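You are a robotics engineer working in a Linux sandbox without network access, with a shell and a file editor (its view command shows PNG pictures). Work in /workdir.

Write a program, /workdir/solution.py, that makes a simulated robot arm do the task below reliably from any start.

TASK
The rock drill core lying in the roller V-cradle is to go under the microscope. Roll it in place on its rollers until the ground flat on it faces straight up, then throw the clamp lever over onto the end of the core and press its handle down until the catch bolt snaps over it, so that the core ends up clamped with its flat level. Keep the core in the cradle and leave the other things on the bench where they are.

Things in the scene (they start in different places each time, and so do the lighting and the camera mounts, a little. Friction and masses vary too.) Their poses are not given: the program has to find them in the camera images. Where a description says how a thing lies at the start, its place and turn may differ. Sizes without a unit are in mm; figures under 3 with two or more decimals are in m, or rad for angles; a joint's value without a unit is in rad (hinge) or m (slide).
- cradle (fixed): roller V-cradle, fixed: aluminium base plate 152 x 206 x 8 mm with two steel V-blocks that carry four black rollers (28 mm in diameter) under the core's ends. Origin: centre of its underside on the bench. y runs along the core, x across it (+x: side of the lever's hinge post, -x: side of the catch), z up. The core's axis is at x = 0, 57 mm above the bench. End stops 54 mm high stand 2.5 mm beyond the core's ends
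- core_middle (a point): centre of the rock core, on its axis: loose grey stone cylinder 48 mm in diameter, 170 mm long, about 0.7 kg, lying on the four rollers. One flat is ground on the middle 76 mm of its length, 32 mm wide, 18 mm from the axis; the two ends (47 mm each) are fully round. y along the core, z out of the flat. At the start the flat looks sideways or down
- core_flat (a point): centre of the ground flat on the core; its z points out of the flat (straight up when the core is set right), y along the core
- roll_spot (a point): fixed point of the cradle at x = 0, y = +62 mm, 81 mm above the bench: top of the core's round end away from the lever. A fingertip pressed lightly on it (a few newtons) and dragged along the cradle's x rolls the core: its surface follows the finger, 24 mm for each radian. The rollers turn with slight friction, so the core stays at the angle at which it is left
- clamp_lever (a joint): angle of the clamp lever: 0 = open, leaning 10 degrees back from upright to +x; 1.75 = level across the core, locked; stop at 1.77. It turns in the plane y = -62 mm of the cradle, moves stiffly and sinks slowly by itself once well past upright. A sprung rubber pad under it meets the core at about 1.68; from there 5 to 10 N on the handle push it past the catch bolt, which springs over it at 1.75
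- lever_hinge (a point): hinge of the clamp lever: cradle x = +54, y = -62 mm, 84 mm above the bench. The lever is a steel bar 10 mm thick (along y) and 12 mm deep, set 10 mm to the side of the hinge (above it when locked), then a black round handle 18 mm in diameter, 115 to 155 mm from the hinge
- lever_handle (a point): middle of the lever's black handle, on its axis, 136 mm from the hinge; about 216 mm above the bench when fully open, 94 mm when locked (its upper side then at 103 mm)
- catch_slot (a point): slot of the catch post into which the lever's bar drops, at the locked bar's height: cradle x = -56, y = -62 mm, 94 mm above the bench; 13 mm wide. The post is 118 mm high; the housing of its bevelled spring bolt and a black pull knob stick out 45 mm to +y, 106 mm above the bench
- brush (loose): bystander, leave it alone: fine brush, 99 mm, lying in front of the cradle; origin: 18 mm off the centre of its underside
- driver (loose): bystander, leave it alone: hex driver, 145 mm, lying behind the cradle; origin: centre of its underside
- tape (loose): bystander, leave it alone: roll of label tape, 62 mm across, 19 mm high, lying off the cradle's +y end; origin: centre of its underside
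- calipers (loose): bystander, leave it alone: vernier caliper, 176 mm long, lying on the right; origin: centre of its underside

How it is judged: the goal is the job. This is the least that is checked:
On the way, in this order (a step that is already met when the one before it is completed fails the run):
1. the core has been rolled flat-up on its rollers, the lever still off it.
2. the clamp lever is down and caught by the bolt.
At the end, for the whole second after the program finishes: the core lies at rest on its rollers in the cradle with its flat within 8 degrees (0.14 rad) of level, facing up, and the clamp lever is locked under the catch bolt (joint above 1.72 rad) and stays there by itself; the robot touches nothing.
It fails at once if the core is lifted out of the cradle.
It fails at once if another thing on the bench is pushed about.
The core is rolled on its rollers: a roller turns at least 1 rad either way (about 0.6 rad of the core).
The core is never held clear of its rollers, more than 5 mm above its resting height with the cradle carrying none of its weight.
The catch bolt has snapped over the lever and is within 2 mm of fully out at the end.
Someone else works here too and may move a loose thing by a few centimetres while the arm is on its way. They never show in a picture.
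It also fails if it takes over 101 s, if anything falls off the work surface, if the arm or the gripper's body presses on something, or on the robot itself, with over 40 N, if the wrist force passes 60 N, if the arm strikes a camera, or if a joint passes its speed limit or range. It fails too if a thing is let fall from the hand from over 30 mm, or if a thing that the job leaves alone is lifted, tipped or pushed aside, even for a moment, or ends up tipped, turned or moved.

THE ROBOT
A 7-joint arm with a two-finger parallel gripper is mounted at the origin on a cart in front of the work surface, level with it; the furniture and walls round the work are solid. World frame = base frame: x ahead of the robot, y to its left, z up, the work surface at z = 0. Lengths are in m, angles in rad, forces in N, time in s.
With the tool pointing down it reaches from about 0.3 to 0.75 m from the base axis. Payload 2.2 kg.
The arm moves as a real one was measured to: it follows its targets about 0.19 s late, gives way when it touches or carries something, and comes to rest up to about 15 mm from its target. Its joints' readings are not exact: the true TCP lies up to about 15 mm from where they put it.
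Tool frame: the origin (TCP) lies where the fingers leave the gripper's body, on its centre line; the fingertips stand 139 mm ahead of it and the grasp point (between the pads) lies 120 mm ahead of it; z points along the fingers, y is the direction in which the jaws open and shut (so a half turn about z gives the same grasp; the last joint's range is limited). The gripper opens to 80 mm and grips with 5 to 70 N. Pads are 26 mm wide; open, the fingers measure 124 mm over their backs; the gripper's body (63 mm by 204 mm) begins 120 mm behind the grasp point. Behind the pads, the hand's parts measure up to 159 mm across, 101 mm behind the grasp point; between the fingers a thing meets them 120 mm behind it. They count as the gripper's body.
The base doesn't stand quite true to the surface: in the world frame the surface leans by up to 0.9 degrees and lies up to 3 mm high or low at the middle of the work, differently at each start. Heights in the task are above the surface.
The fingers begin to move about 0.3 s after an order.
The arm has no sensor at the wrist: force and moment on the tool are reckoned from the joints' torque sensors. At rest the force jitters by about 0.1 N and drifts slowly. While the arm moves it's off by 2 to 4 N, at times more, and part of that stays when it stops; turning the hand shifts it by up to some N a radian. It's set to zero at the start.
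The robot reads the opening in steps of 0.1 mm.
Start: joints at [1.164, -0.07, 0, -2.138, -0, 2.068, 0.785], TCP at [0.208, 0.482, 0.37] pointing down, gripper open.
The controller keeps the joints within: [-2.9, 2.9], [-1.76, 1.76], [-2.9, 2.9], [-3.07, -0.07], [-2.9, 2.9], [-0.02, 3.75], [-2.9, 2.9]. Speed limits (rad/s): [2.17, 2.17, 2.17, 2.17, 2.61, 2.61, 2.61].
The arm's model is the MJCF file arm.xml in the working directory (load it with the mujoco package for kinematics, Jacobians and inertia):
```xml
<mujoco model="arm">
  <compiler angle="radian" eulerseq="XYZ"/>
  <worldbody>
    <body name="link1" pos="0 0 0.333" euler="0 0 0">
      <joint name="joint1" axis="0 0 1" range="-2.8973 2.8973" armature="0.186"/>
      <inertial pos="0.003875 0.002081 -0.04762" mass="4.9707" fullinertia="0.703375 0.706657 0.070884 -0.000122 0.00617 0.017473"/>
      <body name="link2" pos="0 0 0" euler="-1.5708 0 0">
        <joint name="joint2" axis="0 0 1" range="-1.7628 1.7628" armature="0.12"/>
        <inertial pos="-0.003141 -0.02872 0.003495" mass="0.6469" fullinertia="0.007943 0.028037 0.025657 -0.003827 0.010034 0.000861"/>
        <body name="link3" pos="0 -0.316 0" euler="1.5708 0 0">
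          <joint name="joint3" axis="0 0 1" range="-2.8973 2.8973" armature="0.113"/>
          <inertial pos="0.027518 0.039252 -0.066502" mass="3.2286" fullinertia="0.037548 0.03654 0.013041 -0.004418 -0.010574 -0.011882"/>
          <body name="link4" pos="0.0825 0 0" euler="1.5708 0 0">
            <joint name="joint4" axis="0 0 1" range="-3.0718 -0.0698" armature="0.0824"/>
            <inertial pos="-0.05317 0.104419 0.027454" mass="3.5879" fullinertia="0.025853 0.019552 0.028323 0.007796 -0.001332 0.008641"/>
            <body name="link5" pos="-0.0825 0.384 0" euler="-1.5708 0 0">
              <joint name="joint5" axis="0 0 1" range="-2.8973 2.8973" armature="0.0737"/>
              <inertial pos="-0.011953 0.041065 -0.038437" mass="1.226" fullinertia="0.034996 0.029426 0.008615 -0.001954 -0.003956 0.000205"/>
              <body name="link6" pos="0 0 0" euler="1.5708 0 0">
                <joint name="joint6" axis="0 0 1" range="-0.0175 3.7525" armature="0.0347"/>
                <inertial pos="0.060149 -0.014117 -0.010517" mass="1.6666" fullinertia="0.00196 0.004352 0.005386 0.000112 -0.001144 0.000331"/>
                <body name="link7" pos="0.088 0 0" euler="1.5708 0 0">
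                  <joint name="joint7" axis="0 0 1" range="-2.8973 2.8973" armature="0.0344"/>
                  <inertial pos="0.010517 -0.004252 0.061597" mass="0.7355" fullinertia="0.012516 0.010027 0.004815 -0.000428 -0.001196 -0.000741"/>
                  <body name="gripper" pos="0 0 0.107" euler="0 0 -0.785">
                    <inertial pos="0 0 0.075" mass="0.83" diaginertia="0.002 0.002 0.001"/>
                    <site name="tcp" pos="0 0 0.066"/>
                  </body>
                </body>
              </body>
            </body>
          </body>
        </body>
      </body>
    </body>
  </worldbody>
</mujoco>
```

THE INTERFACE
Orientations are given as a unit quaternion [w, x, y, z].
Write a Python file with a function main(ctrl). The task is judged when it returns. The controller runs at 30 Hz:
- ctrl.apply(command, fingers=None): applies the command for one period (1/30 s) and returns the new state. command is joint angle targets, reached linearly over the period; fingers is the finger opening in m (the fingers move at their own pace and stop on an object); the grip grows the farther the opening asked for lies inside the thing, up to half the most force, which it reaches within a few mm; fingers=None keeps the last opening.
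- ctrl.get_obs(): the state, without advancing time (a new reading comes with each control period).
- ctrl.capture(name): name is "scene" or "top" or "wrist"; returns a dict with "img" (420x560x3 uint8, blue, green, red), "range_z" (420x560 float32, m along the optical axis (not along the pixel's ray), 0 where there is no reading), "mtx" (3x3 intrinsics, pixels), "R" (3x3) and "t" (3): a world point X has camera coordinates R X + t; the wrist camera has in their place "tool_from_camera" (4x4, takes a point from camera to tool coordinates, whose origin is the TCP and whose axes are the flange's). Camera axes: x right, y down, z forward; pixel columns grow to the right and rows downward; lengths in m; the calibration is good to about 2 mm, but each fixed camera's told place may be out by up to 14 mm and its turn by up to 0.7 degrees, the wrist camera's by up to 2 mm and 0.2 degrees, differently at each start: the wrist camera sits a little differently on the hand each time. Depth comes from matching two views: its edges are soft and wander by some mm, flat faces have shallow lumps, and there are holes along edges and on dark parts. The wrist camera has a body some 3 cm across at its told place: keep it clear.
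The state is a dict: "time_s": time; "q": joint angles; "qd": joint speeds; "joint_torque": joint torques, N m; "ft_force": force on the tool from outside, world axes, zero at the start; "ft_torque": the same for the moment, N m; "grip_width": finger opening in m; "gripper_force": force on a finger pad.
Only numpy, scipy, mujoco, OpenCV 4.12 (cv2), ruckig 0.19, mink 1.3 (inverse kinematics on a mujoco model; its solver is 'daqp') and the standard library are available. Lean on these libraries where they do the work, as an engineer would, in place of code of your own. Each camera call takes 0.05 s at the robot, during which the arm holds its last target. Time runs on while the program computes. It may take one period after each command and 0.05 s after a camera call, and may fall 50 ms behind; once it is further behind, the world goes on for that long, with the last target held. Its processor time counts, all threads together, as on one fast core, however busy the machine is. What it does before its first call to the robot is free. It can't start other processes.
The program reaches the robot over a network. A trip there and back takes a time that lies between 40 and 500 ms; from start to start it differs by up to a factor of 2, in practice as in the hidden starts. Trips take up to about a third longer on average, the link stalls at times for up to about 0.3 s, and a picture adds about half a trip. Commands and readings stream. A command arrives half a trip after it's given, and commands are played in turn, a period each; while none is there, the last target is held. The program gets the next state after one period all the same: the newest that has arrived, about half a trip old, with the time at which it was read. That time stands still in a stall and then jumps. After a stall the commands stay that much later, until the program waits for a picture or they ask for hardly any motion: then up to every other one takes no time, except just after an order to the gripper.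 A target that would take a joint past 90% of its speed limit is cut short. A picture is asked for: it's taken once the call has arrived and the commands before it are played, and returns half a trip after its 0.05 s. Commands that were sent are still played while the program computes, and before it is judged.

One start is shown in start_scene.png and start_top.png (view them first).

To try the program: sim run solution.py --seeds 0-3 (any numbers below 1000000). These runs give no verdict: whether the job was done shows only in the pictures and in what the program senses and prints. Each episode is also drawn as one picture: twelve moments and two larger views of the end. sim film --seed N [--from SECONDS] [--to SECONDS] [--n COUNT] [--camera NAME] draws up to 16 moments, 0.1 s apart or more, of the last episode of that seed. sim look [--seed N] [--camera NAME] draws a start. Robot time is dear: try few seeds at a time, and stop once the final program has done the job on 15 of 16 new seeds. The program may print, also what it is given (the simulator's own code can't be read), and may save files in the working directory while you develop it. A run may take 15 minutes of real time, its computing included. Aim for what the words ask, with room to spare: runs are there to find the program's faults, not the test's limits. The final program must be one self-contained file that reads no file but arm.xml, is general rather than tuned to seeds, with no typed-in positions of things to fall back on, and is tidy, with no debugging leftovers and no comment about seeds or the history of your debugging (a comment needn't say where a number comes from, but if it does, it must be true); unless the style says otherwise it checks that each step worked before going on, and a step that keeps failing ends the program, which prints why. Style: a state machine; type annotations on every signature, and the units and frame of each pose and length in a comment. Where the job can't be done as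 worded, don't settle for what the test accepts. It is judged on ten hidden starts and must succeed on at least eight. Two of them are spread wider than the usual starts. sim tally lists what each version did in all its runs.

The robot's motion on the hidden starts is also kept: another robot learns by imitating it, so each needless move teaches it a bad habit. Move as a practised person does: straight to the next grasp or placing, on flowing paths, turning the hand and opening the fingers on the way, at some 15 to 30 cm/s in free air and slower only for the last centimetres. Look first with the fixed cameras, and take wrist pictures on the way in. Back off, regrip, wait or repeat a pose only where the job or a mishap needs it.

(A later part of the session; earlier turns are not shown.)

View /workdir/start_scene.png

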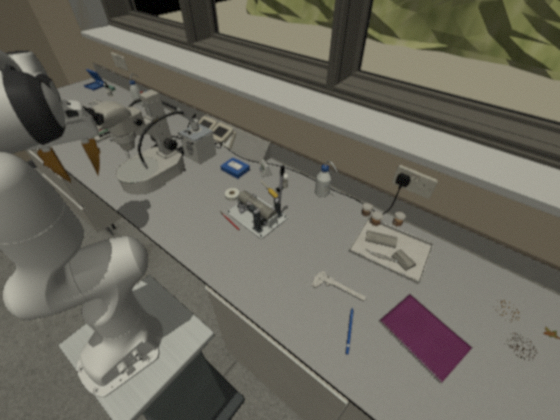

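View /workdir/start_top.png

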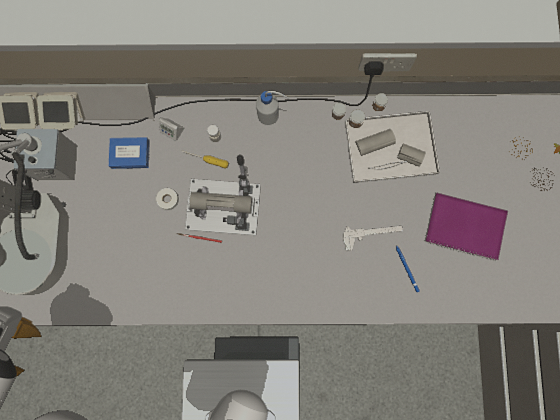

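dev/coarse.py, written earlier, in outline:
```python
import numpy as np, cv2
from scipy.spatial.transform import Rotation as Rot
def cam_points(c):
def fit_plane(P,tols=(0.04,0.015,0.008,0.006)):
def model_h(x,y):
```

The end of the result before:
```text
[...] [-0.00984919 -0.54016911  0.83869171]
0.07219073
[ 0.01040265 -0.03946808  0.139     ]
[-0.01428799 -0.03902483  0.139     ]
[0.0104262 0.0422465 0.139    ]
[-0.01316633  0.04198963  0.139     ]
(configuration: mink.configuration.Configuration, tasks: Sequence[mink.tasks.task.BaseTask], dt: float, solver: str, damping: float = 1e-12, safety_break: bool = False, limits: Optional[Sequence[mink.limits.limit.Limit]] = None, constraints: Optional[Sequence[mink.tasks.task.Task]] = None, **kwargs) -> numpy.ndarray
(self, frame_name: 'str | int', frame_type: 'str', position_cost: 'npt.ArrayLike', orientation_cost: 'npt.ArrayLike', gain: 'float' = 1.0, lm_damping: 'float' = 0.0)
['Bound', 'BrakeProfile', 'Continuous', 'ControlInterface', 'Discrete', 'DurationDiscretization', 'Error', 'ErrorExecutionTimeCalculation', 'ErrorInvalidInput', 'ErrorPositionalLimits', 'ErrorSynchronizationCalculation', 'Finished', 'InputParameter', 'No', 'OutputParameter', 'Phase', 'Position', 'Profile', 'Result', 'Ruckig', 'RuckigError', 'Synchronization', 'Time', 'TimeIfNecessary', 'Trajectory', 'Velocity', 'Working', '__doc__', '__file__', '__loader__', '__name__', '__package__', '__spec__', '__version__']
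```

```bash
cd /workdir; cat > dev/lib.py <<'E'
import numpy as np, mujoco, mink, pickle, os, time
from scipy.spatial.transform import Rotation as Rot
DT=1/30
class Rig:
    def __init__(s,ctrl):
        s.m=mujoco.MjModel.from_xml_path("arm.xml"); s.cfg=mink.Configuration(s.m); s.d=mujoco.MjData(s.m)
        s.task=mink.FrameTask("tcp","site",1.0,0.5); s.post=mink.PostureTask(s.m,np.array([0,0,1,0,0,0,0])*0.02+1e-3)
        s.ctrl=ctrl; s.log=[]; s.pics=[]
        s.obs=ctrl.get_obs(); s.q=s.obs["q"].copy(); s.post.set_target(s.q); s.p,s.R=s.fk(s.q); s.f=None
    def fk(s,q):
        s.d.qpos[:]=q; mujoco.mj_kinematics(s.m,s.d); R=s.d.site_xmat[0].reshape(3,3).copy()
        return s.d.site_xpos[0]+R[:,2]*.139,R
    def ik(s,p,R):
        s.cfg.update(s.q); s.task.set_target(mink.SE3.from_rotation_and_translation(mink.SO3.from_matrix(R),p-R[:,2]*.139))
        for _ in range(3): s.cfg.integrate_inplace(mink.solve_ik(s.cfg,[s.task,s.post],1.0,"daqp",1e-6),1.0)
        return s.cfg.q.copy()
    def step(s,p,R):
        s.p,s.R=p,R; s.q=s.ik(p,R); s.obs=s.ctrl.apply(s.q,s.f); s.log.append(dict(cmd=s.q.copy(),p=p.copy(),**s.obs))
    def hold(s,T):
        for _ in range(int(T/DT)): s.step(s.p,s.R)
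    def move(s,p,R,T,lin=False):
        p0,R0=s.p,s.R; rv=Rot.from_matrix(R@R0.T).as_rotvec(); n=int(T/DT)
        for i in range(1,n+1):
            u=i/n; u=u if lin else u**3*(10-15*u+6*u*u)
            s.step(p0+(p-p0)*u,Rot.from_rotvec(rv*u).as_matrix()@R0)
    def pic(s,name="wrist"):
        c=s.ctrl.capture(name); s.obs=s.ctrl.get_obs(); c["obs"]=s.obs; c["name"]=name; c["n"]=len(s.log); s.pics.append(c); return c
    def save(s,tag,**kw):
        i=0
        while True:
            try: f=open(f"data/{tag}_{i}.pkl","xb"); break
            except FileExistsError: i+=1
        pickle.dump(dict(log=s.log,pics=s.pics,**kw),f); print("saved",tag,i)
def down(yaw): return Rot.from_euler("z",yaw).as_matrix()@np.diag([1.,-1,-1])
E
cat > dev/ex1_main.py <<'E'
def main(ctrl):
    r=Rig(ctrl); o,a=find(r.pic("top"),True); r.pic("scene"); Rc=Rot.from_euler("z",a).as_matrix()
    C=lambda x,y,z:o+Rc@np.array([x,y,z])
    r.f=0.0
    r.move(C(-.06,.10,.26),down(a),2.5); r.hold(.8); r.pic()
    r.move(C(0,.062,.18),down(a),1.0); r.hold(.8); r.pic()
    r.move(C(0,.062,.125),down(a),1.0); r.hold(.8); r.pic()
    r.move(C(-.03,.062,.125),down(a),1.5,True); r.hold(.5); r.pic()
    r.move(C(.03,.062,.125),down(a),1.5,True); r.hold(.5); r.pic()
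    r.move(C(0,.062,.125),down(a),3,True); r.hold(.5)
    r.move(C(0,.1,.125),down(a),1.5,True); r.hold(.5)
    r.move(C(0,.062,.125),down(a),1.5,True); r.hold(.5)
    r.move(C(0,.062,.16),down(a),1.5,True); r.hold(.5)
    r.move(C(0,.062,.125),down(a),1.5,True); r.hold(.5)
    r.move(C(0,.062,.14),down(a-1.2),1.5); r.hold(.8); r.pic()
    r.move(C(0,.062,.28),down(a),1.5); r.move(C(.05,-.062,.28),down(a),1.0); r.hold(.8); r.pic()
    r.move(C(-.08,-.062,.17),down(a),1.5); r.hold(.8); r.pic()
    r.move(C(-.08,-.0,.32),down(a),1.0)
    q0=r.q.copy()
    for i in range(300):
        t=i*DT; q=q0+0.09*np.sin(t*np.array([1.9,1.3,2.3,1.7,2.9,2.5,3.1]))*min(1,t,10-t)*np.array([1,.6,1,.6,1.5,1.5,2])
        r.obs=ctrl.apply(q); r.log.append(dict(cmd=q,p=r.p,**r.obs))
    r.hold(.8)
    r.save("ex1",o=o,a=a)
E
(cat dev/lib.py; sed '/^if __name__/,$d' dev/coarse.py; cat dev/ex1_main.py) > dev/ex1.py; time sim run dev/ex1.py --seeds 1-2; ls pics
```

```text
seed 1: ran (49.97 s, 0.06 s of it while the program computed)
  peaks (forces smoothed over 0.04 s; joint_speed as a share of its limit): {'wrist_N': 1.66, 'joint_speed': 0.55}
  printed:
    [ 0.316 -0.209  0.528 -0.163] [-0.0137  0.0075  0.0006] flip 0.5140454769134521
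    saved ex1 0
seed 2: ran (48.28 s, 0.06 s of it while the program computed)
  peaks (forces smoothed over 0.04 s; joint_speed as a share of its limit): {'wrist_N': 1.73, 'joint_speed': 0.55}
  printed:
    [ 0.184  0.349  0.617 -0.068] [0.009  0.0126 0.0079] flip 0.5258127450942993
    saved ex1 1
seed 1 drawn, picture: /workdir/pics/film_6_1.png
seed 2 drawn, picture: /workdir/pics/film_6_2.png
2 run
film_6_1.png
film_6_2.png
v0.png
w0.png

real	0m45.168s
user	0m0.032s
sys	0m0.004s
```

```bash
cd /workdir; cat > dev/v1.py <<'E'
import pickle, numpy as np, cv2, sys
d=pickle.load(open(sys.argv[1],"rb"))
ims=[]
for c in d["pics"]:
    if c["name"]!="wrist": continue
    ims.append(c["img"])
while len(ims)%3: ims.append(ims[0]*0)
cv2.imwrite(sys.argv[2],np.vstack([np.hstack(ims[i:i+3]) for i in range(0,len(ims),3)]))
E
python dev/v1.py data/ex1_0.pkl pics/a.png; python dev/v1.py data/ex1_1.pkl pics/b.png; python -c "import matplotlib"
```

View /workdir/pics/a.png

View /workdir/pics/b.png

View /workdir/pics/film_6_1.png

```text
Traceback (most recent call last):
  File "<string>", line 1, in <module>
    import matplotlib
ModuleNotFoundError: No module named 'matplotlib'
```

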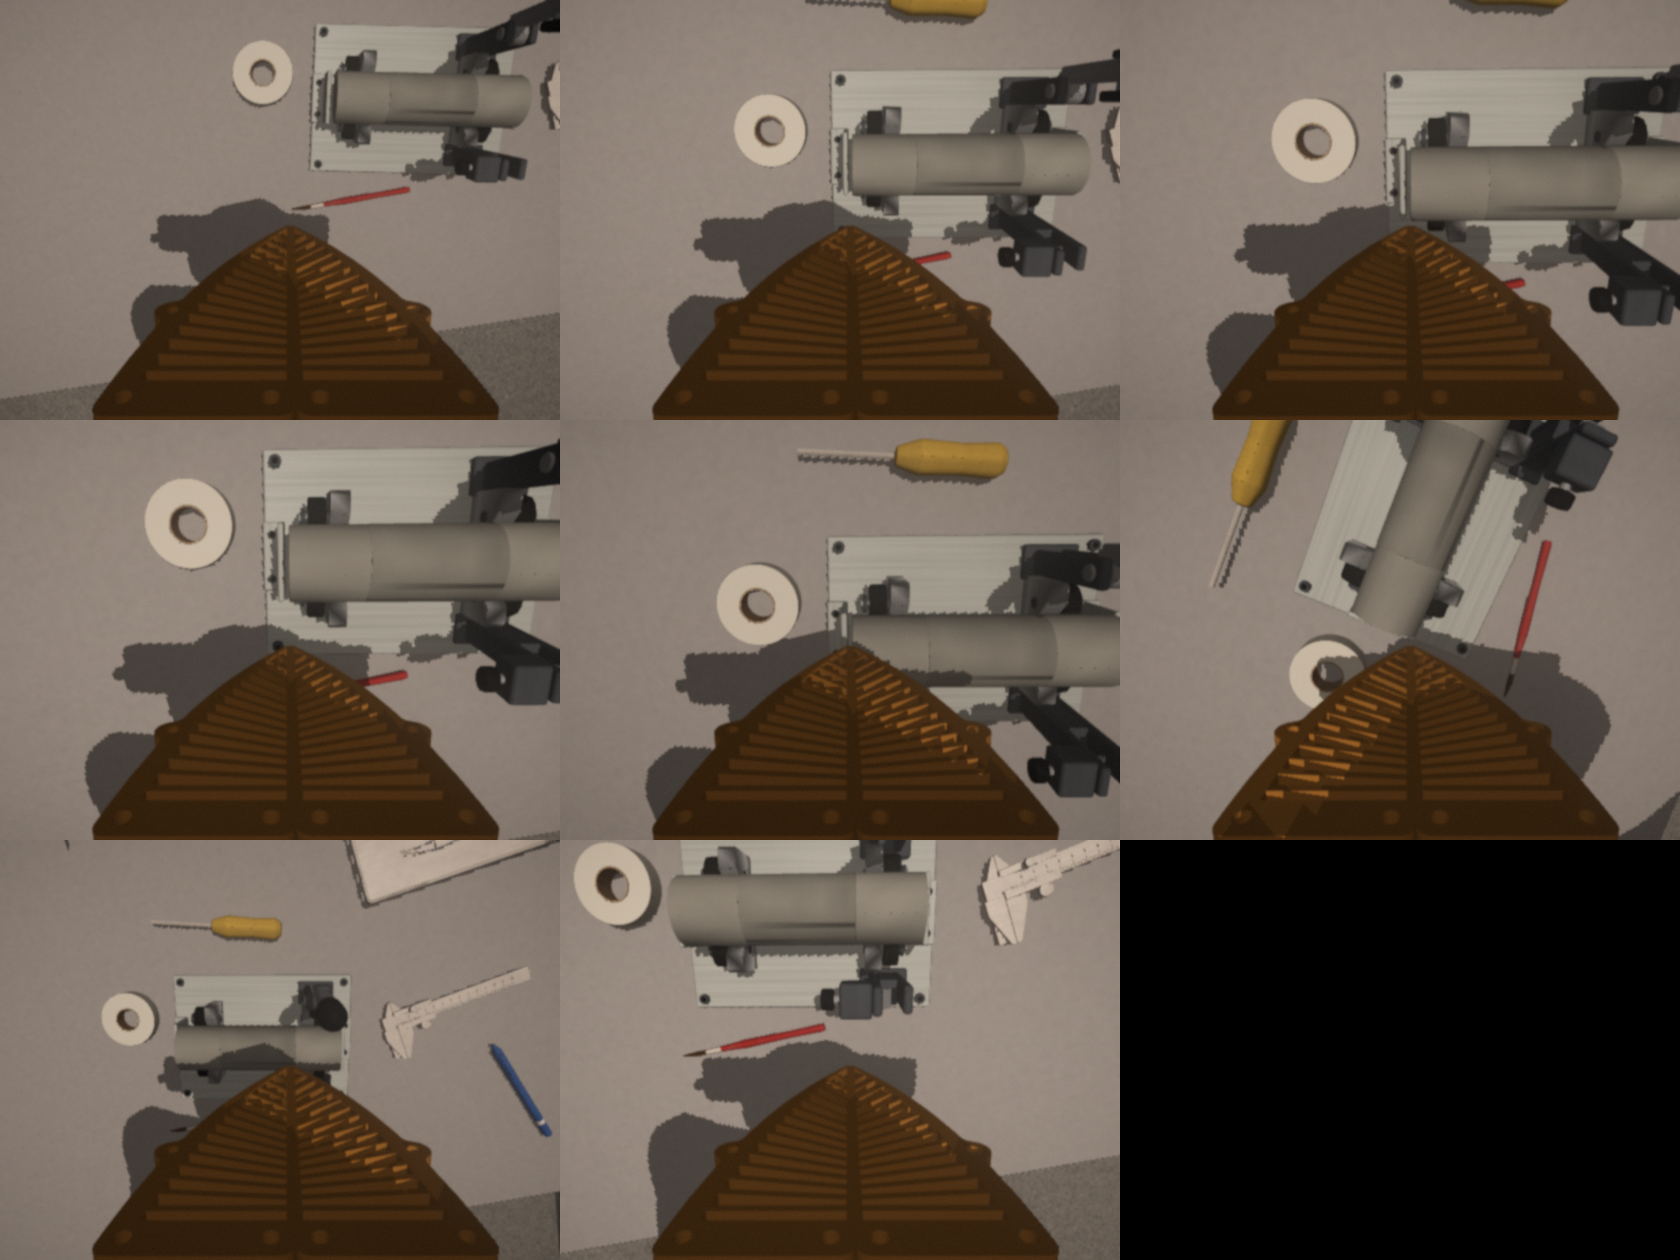

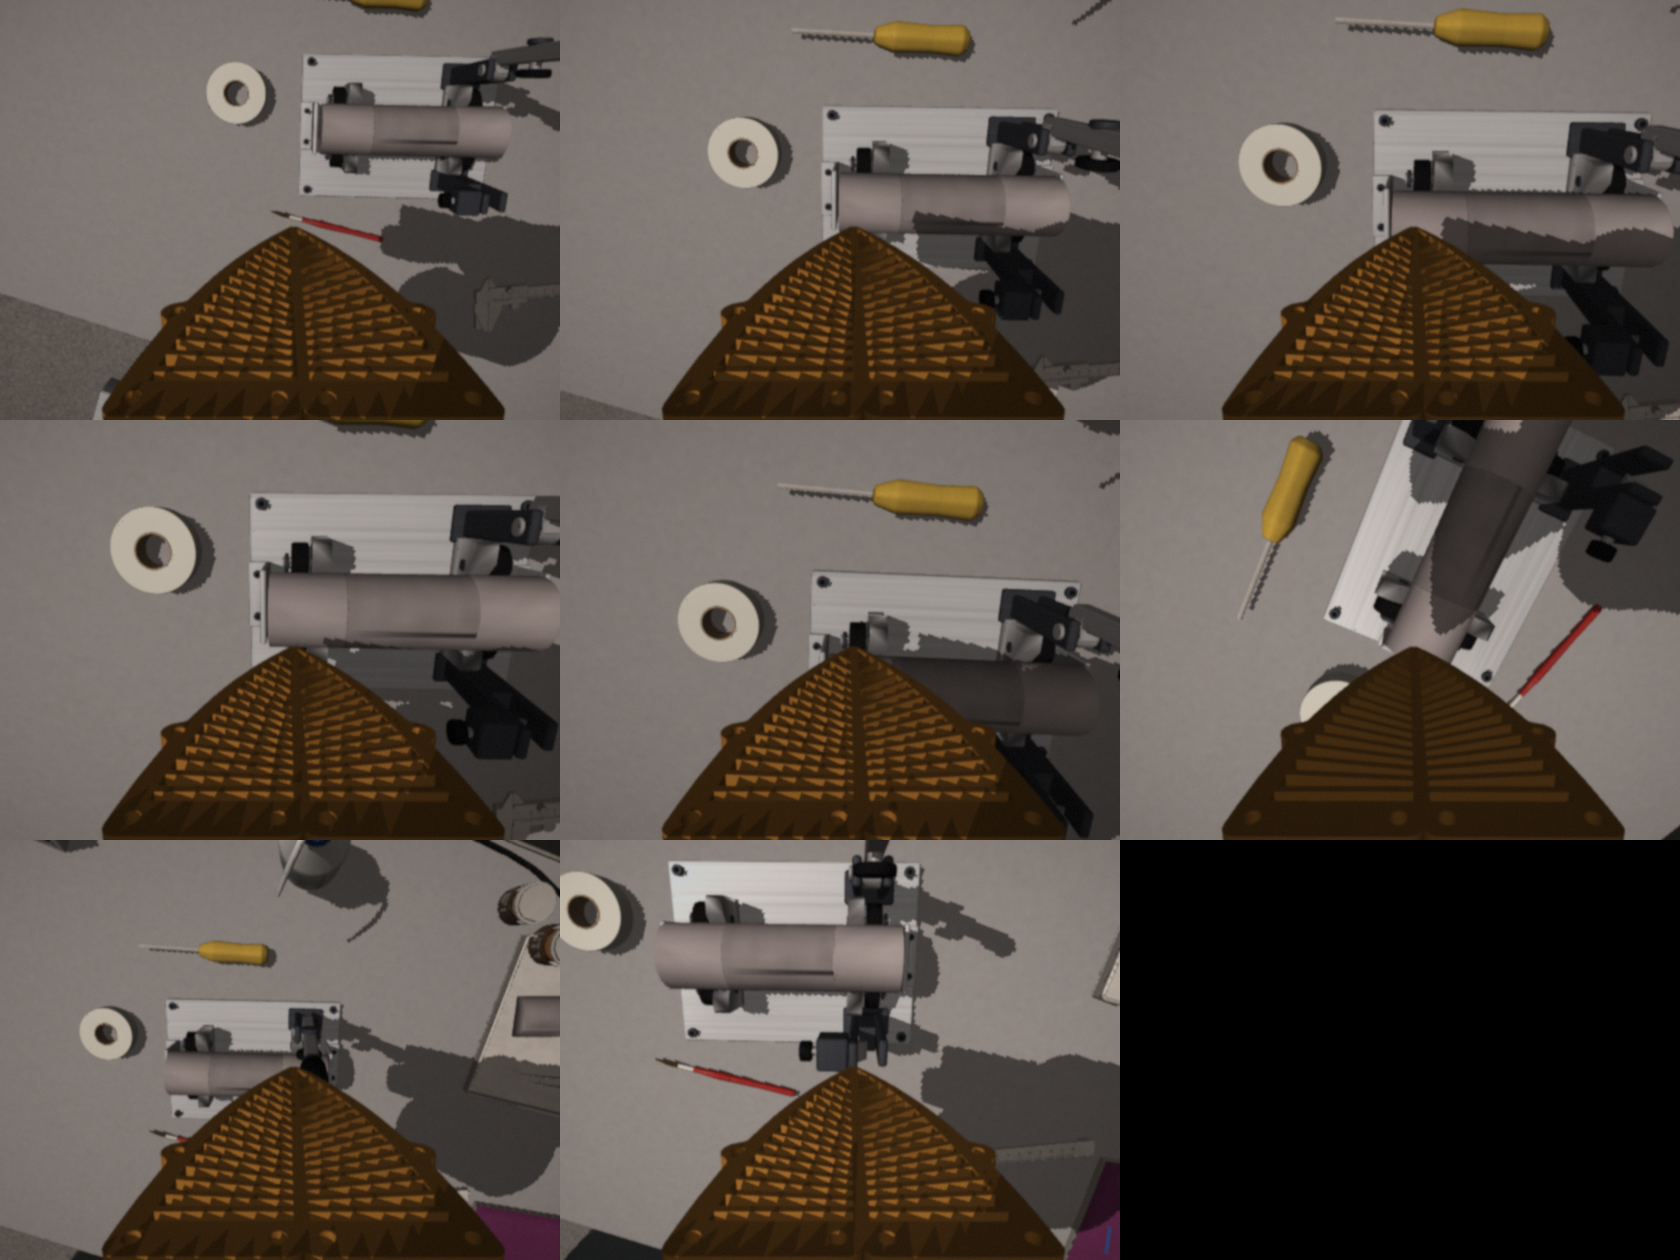

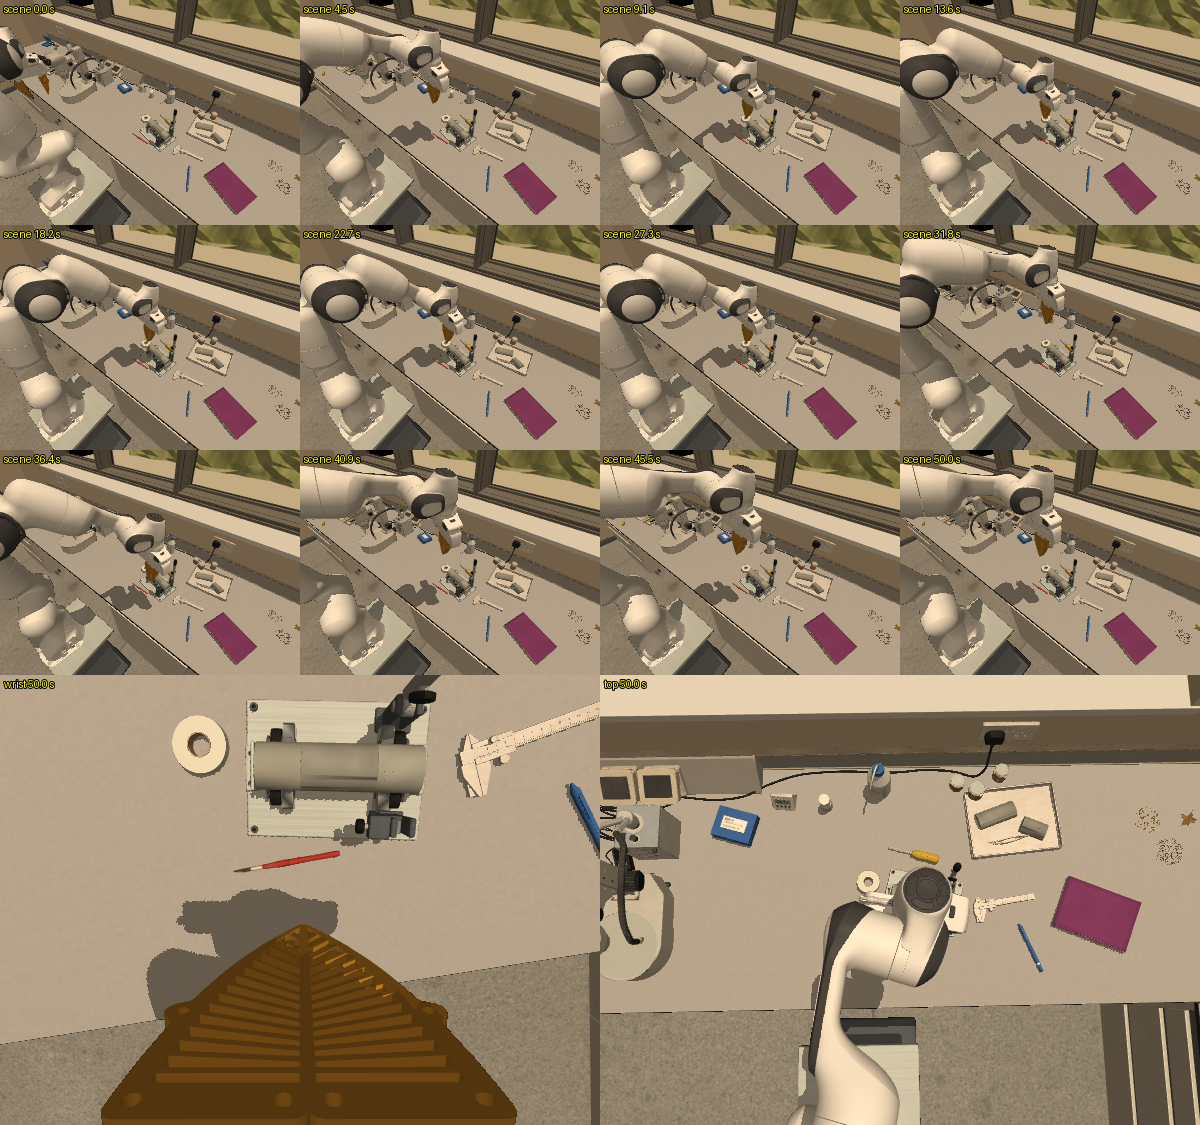

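```bash
cd /workdir; cat > dev/plot.py <<'E'
import numpy as np, cv2
COL=[(200,0,0),(0,140,0),(0,0,220),(160,0,160),(0,140,200),(150,150,0),(0,0,0),(120,120,120)]
def panel(series,title="",w=1500,h=230,dots=False,ylim=None,xlim=None):
    im=np.full((h,w,3),255,np.uint8)
    xs=np.concatenate([s[0] for s in series]); ys=np.concatenate([s[1] for s in series])
    x0,x1=xlim or (np.nanmin(xs),np.nanmax(xs)); y0,y1=ylim or (np.nanmin(ys),np.nanmax(ys)); y1+=1e-9
    X=lambda x:50+(x-x0)/(x1-x0)*(w-60); Y=lambda y:h-18-(y-y0)/(y1-y0)*(h-34)
    def ticks(a,b,n):
        st=10**np.floor(np.log10((b-a)/n)); st*=next(k for k in(1,2,5,10) if (b-a)/(st*k)<=n*1.3); return np.arange(np.ceil(a/st),b/st)*st
    for t in ticks(x0,x1,w//70): cv2.line(im,(int(X(t)),0),(int(X(t)),h-18),(230,)*3); cv2.putText(im,"%.4g"%t,(int(X(t))-8,h-4),0,.38,(0,0,0))
    for t in ticks(y0,y1,h//35): cv2.line(im,(50,int(Y(t))),(w,int(Y(t))),(230,)*3); cv2.putText(im,"%.4g"%t,(2,int(Y(t))+4),0,.38,(0,0,0))
    for i,(x,y) in enumerate(series):
        m=np.isfinite(y); p=np.c_[X(np.asarray(x)[m]),np.clip(Y(np.asarray(y)[m]),-1e4,1e4)].astype(np.int32)
        if dots:
            for q in p: cv2.circle(im,tuple(int(k) for k in q),1,COL[i%8],-1)
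        else: cv2.polylines(im,[p],False,COL[i%8],1,cv2.LINE_AA)
    cv2.putText(im,title,(55,12),0,.45,(0,0,0)); return im
E
cat > dev/id1.py <<'E'
import sys; sys.path.insert(0,"dev")
from lib import *; from plot import *
d=pickle.load(open(sys.argv[1],"rb")); L=d["log"]
G=lambda k:np.array([l[k] for l in L])
t,q,cmd,qd,F,tau=G("time_s"),G("q"),G("cmd"),G("qd"),G("ft_force"),G("joint_torque")
class C: 
    def get_obs(s): return L[0]
r=Rig(C()); P=np.array([r.fk(x)[0] for x in q]); Pc=np.array([r.fk(x)[0] for x in cmd])
n=np.arange(len(t))*DT
print([(c["n"],round(c["obs"]["time_s"],3),round(t[c["n"]-1],3)) for c in d["pics"]])
print(np.diff(t)[:130].round(3))
ims=[panel([(n,P[:,i]*1e3),(n,Pc[:,i]*1e3)],"xyz"[i],ylim=(np.percentile(Pc[:,i],7)*1e3-20,np.percentile(Pc[:,i],95)*1e3+20)) for i in range(3)]
ims+=[panel([(n,(P-Pc)[:,i]*1e3) for i in range(3)],"err",ylim=(-25,25)),panel([(n,(q-cmd)[:,i]*1e3) for i in range(7)],"qerr",ylim=(-40,40),h=300),panel([(n,F[:,i]) for i in range(3)],"F"),panel([(n,t-n)],"t-n")]
cv2.imwrite("pics/a.png",np.vstack(ims))
E
python dev/id1.py data/ex1_0.pkl
cat > dev/v2.py <<'E'
import sys; sys.path.insert(0,"dev")
from lib import *; from plot import *; from coarse import *
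rows=[]
for f in ["data/ex1_0.pkl","data/ex1_1.pkl"]:
    d=pickle.load(open(f,"rb"))
    class C: 
        def get_obs(s): return d["log"][0]
    r=Rig(C()); row=[]
    for c in [d["pics"][i] for i in (2,4,7)]:
        p,R=r.fk(c["obs"]["q"]); T=c["tool_from_camera"]; P,u,v=cam_points(c); W=(P@T[:3,:3].T+T[:3,3]-[0,0,.139])@R.T+p
        H=np.zeros((420,560)); H[v,u]=W[:,2]
        h=cv2.applyColorMap(np.clip((H+.015)/.14*255,0,255).astype(np.uint8),cv2.COLORMAP_TURBO); h[c["range_z"]==0]=0; row.append(h)
    rows.append(np.hstack(row))
cv2.imwrite("pics/b.png",np.vstack(rows))
E
python dev/v2.py
```

View /workdir/pics/a.png

View /workdir/pics/b.png

```text
[(0, 0.442, np.float64(48.258)), (0, 1.108, np.float64(48.258)), (99, 5.025, np.float64(4.408)), (153, 7.483, np.float64(6.825)), (207, 9.917, np.float64(9.275)), (267, 12.542, np.float64(11.908)), (327, 15.183, np.float64(14.542)), (741, 29.617, np.float64(28.975)), (840, 33.542, np.float64(32.908)), (909, 36.475, np.float64(35.833))]
[0.025 0.042 0.033 0.025 0.042 0.025 0.033 0.042 0.033 0.025 0.033 0.033
 0.033 0.033 0.042 0.025 0.042 0.033 0.033 0.025 0.033 0.033 0.033 0.042
 0.025 0.042 0.033 0.033 0.025 0.033 0.042 0.033 0.025 0.017 0.05  0.033
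 0.033 0.042 0.025 0.033 0.033 0.033 0.042 0.033 0.025 0.042 0.025 0.033
 0.042 0.033 0.033 0.033 0.033 0.025 0.042 0.033 0.033 0.017 0.042 0.042
 0.025 0.042 0.025 0.033 0.025 0.042 0.025 0.033 0.05  0.033 0.033 0.025
 0.042 0.025 0.033 0.033 0.042 0.025 0.042 0.025 0.042 0.025 0.042 0.033
 0.025 0.017 0.042 0.025 0.05  0.042 0.033 0.033 0.025 0.025 0.042 0.033
 0.025 0.05  0.667 0.033 0.033 0.025 0.017 0.058 0.033 0.033 0.025 0.042
 0.033 0.025 0.042 0.025 0.033 0.025 0.05  0.033 0.008 0.05  0.042 0.025
 0.042 0.025 0.033 0.042 0.033 0.025 0.042 0.025 0.033 0.042]
```

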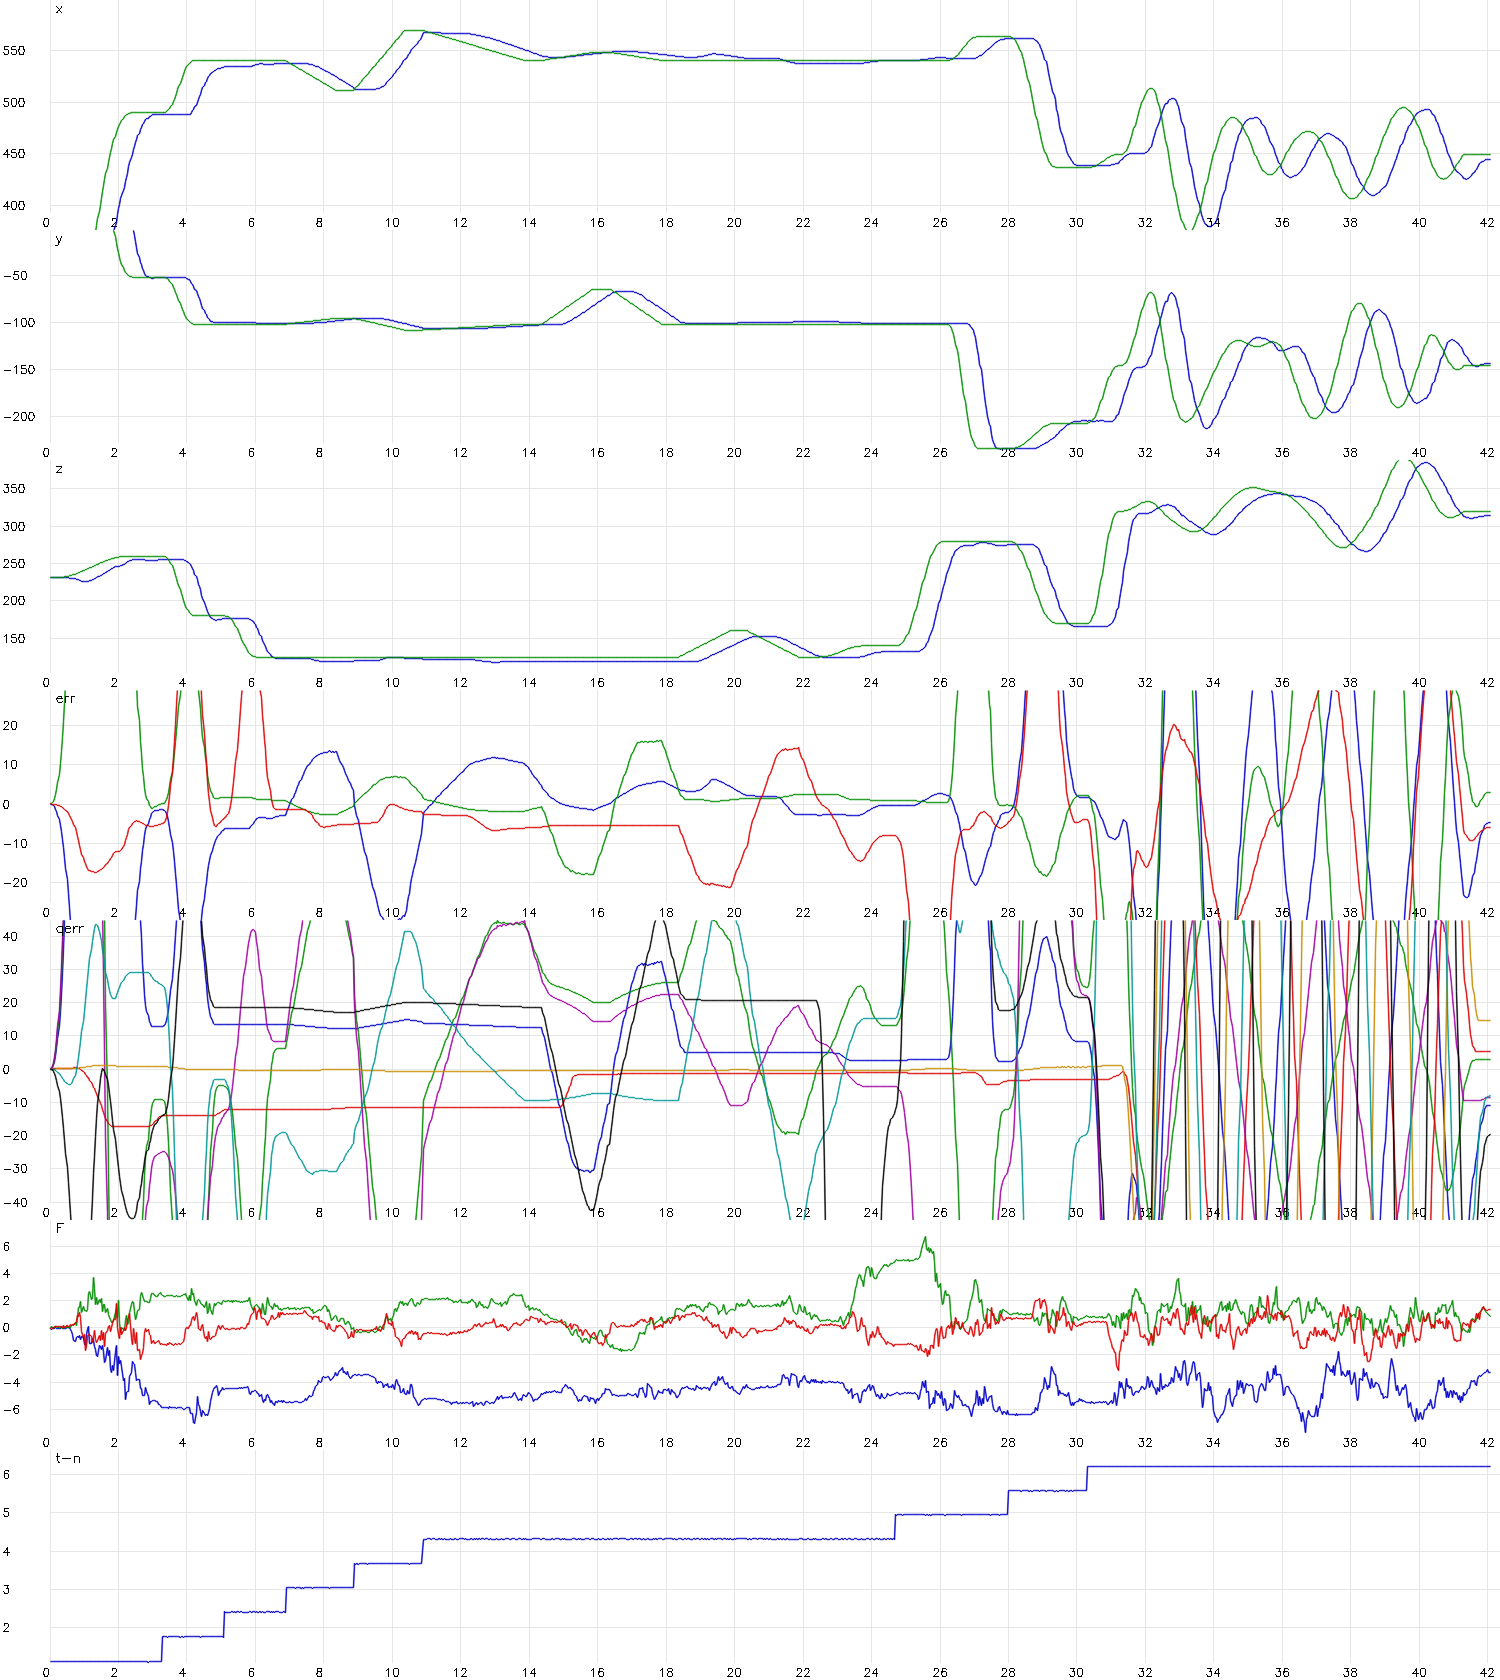

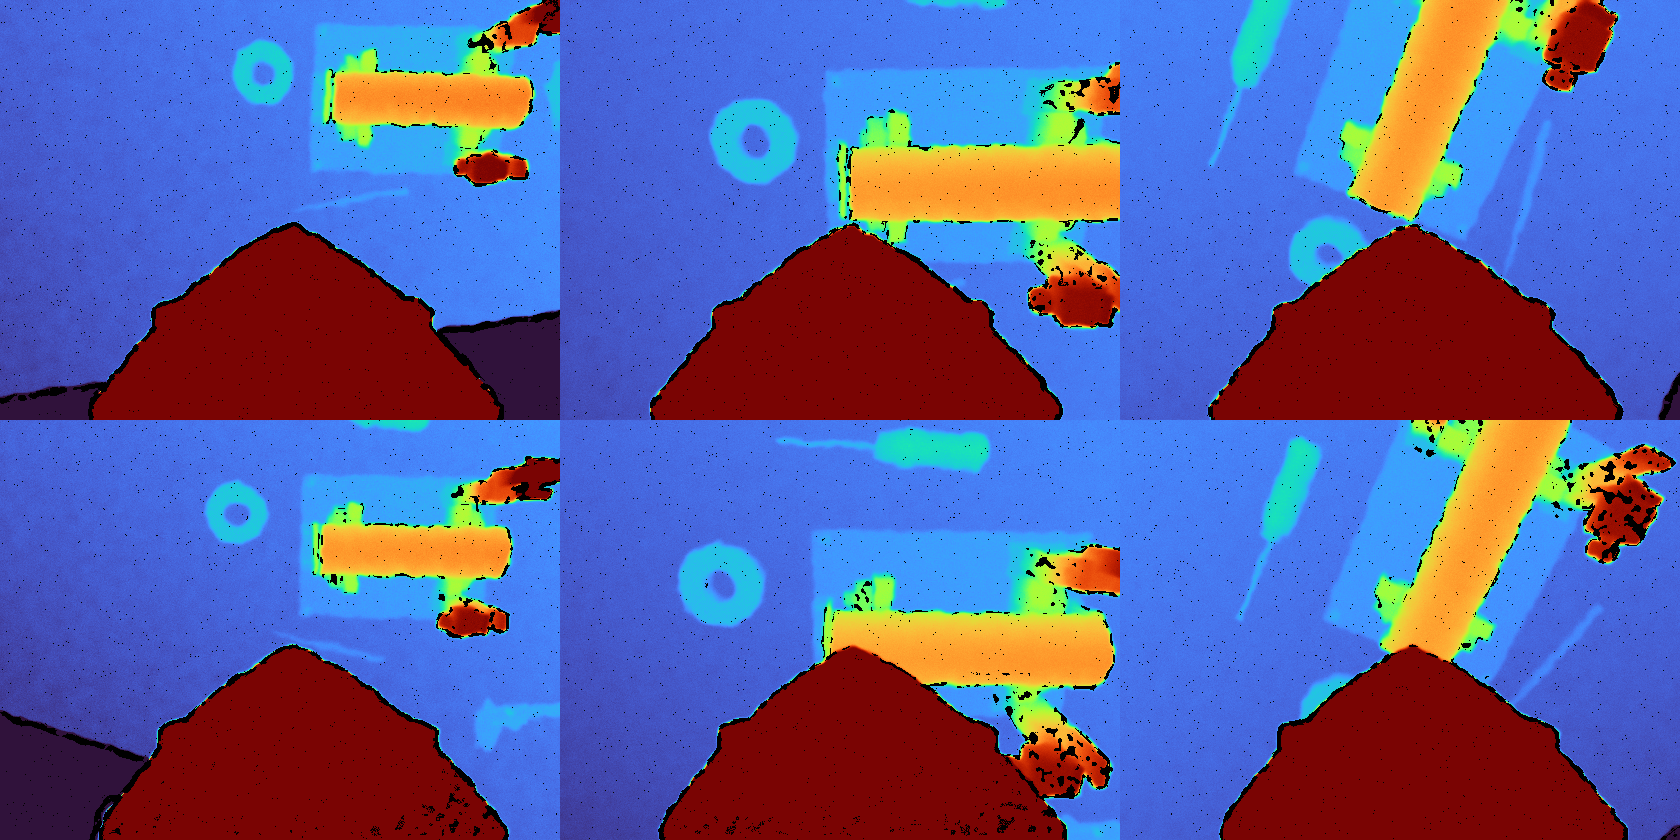

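```bash
cd /workdir; cat > dev/id2.py <<'E'
import sys; sys.path.insert(0,"dev")
from lib import *; from plot import *
from scipy.optimize import least_squares
from scipy.signal import savgol_filter
from scipy.interpolate import CubicSpline
np.set_printoptions(precision=3,suppress=True,linewidth=160)
m=mujoco.MjModel.from_xml_path("arm.xml"); D=mujoco.MjData(m)
for f in ["data/ex1_0.pkl","data/ex1_1.pkl"]:
    d=pickle.load(open(f,"rb")); L=d["log"]
    G=lambda k:np.array([l[k] for l in L])
    t,q,cmd,qd,F,tau=G("time_s"),G("q"),G("cmd"),G("qd"),G("ft_force"),G("joint_torque")
    N=len(t); off=t-np.arange(N)*DT; br=[0]+sorted({c["n"] for c in d["pics"] if c["n"]})+[N]
    tn=np.concatenate([np.arange(a,b)*DT+np.median(off[a:b]) for a,b in zip(br,br[1:])])
    _,iu=np.unique(t,return_index=True); sp=CubicSpline(t[iu],qd[iu]); qdd=(sp(t+.03)-sp(t-.03))/.06
    g=[];I=[];Js=[]
    for k in range(N):
        D.qpos[:]=q[k];D.qvel[:]=qd[k];mujoco.mj_forward(m,D); g.append(D.qfrc_bias.copy()); r=np.zeros(7); mujoco.mj_mulM(m,D,r,qdd[k]); I.append(r)
        J=np.zeros((6,7)); mujoco.mj_jacBody(m,D,J[:3],J[3:],m.body("gripper").id); Js.append(J)
    g,I,Js=map(np.array,(g,I,Js))
    sel=np.ones(N,bool)
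    for b in br[:-1]: sel[b:b+20]=False
    def ctl(x):
        c=np.stack([np.interp(t,tn+x[0],cmd[:,j]) for j in range(7)],1); e=c-q
        Jz=Js.copy(); 
        Kx=np.repeat(x[15:17],3); Dx=np.repeat(x[17:19],3)
        w=np.einsum("nij,nj->ni",Js,e)*Kx-np.einsum("nij,nj->ni",Js,qd)*Dx
        return x[1:8]*e-x[8:15]*qd+np.einsum("nij,ni->nj",Js,w)
    x0=np.r_[.4,40,30,50,25,35,25,10,4,6,5,5,3,2,1,400,15,37,2,np.zeros(7)]
    s=least_squares(lambda x:(ctl(x)+x[19:26]-(tau-g))[sel].ravel(),x0,loss="soft_l1",f_scale=.2); x=s.x
    print("A delay",x[0],"Kq",x[1:8],"Dq",x[8:15],"Kx,Dx",x[15:19],"b",x[19:],"rms",s.fun.reshape(-1,7).std(0))
    ims=[panel([(t,(tau-g)[:,j]),(t,I[:,j]),(t,ctl(np.r_[x0[0],x0[1:]])[:,j].clip(-5,5))],f"j{j+1}") for j in range(7)]
    def res(x):
        w=(abs(qd)>.01)*sel[:,None]
        return np.r_[((ctl(x)+x[19:26]-x[26:33]*np.sign(qd)-I)*w).ravel()]
    x0=np.r_[x0,np.ones(7)*.5]
    s=least_squares(res,x0,loss="soft_l1",f_scale=.2); x=s.x
    print("B delay",x[0],"Kq",x[1:8],"Dq",x[8:15],"Kx,Dx",x[15:19],"b",x[19:26],"f",x[26:],"rms",s.fun.reshape(-1,7).std(0))
cv2.imwrite("pics/a.png",np.vstack(ims))
E
python dev/id2.py
```

View /workdir/pics/a.png

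```text
A delay 0.45545295525989943 Kq [51.682 37.426 33.119 14.803 37.372 24.634 11.779] Dq [7.123 9.565 4.387 3.632 4.538 2.569 1.761] Kx,Dx [477.618  11.308  44.542   1.38 ] b [ 0.225  0.816  0.242  1.194 -0.063  0.612 -0.071] rms [0.673 0.579 0.671 0.581 0.14  0.172 0.093]
B delay 0.4459510398150246 Kq [40.247 26.338 39.659 21.679 15.321 20.554  1.033] Dq [6.367 6.6   6.313 5.345 1.875 2.5   0.199] Kx,Dx [332.4    12.051  35.319   1.787] b [-0.05   1.012 -0.048 -0.691 -0.079 -0.115  0.033] f [0.661 0.845 0.493 0.758 0.488 0.497 0.2  ] rms [0.072 0.097 0.06  0.075 0.022 0.029 0.023]
A delay 0.3398834561565118 Kq [36.029 33.119 40.835 27.504 19.786 22.186  6.621] Dq [4.789 7.513 6.691 6.956 1.653 2.637 0.871] Kx,Dx [347.458  15.369  28.415   2.2  ] b [ 0.729 -0.155  0.785  0.331 -0.012  0.019 -0.04 ] rms [0.56  0.492 0.533 0.592 0.172 0.16  0.123]
B delay 0.23333361610544662 Kq [14.823 15.966 11.117  1.9    1.457  4.688 -0.656] Dq [ 3.365  4.005  3.075  1.298  0.319  1.059 -0.164] Kx,Dx [144.467   2.584  28.533   0.633] b [ 0.003  0.442 -0.035 -0.255 -0.014 -0.049  0.006] f [0.316 0.546 0.129 0.197 0.047 0.08  0.036] rms [0.158 0.205 0.087 0.16  0.022 0.066 0.021]
```

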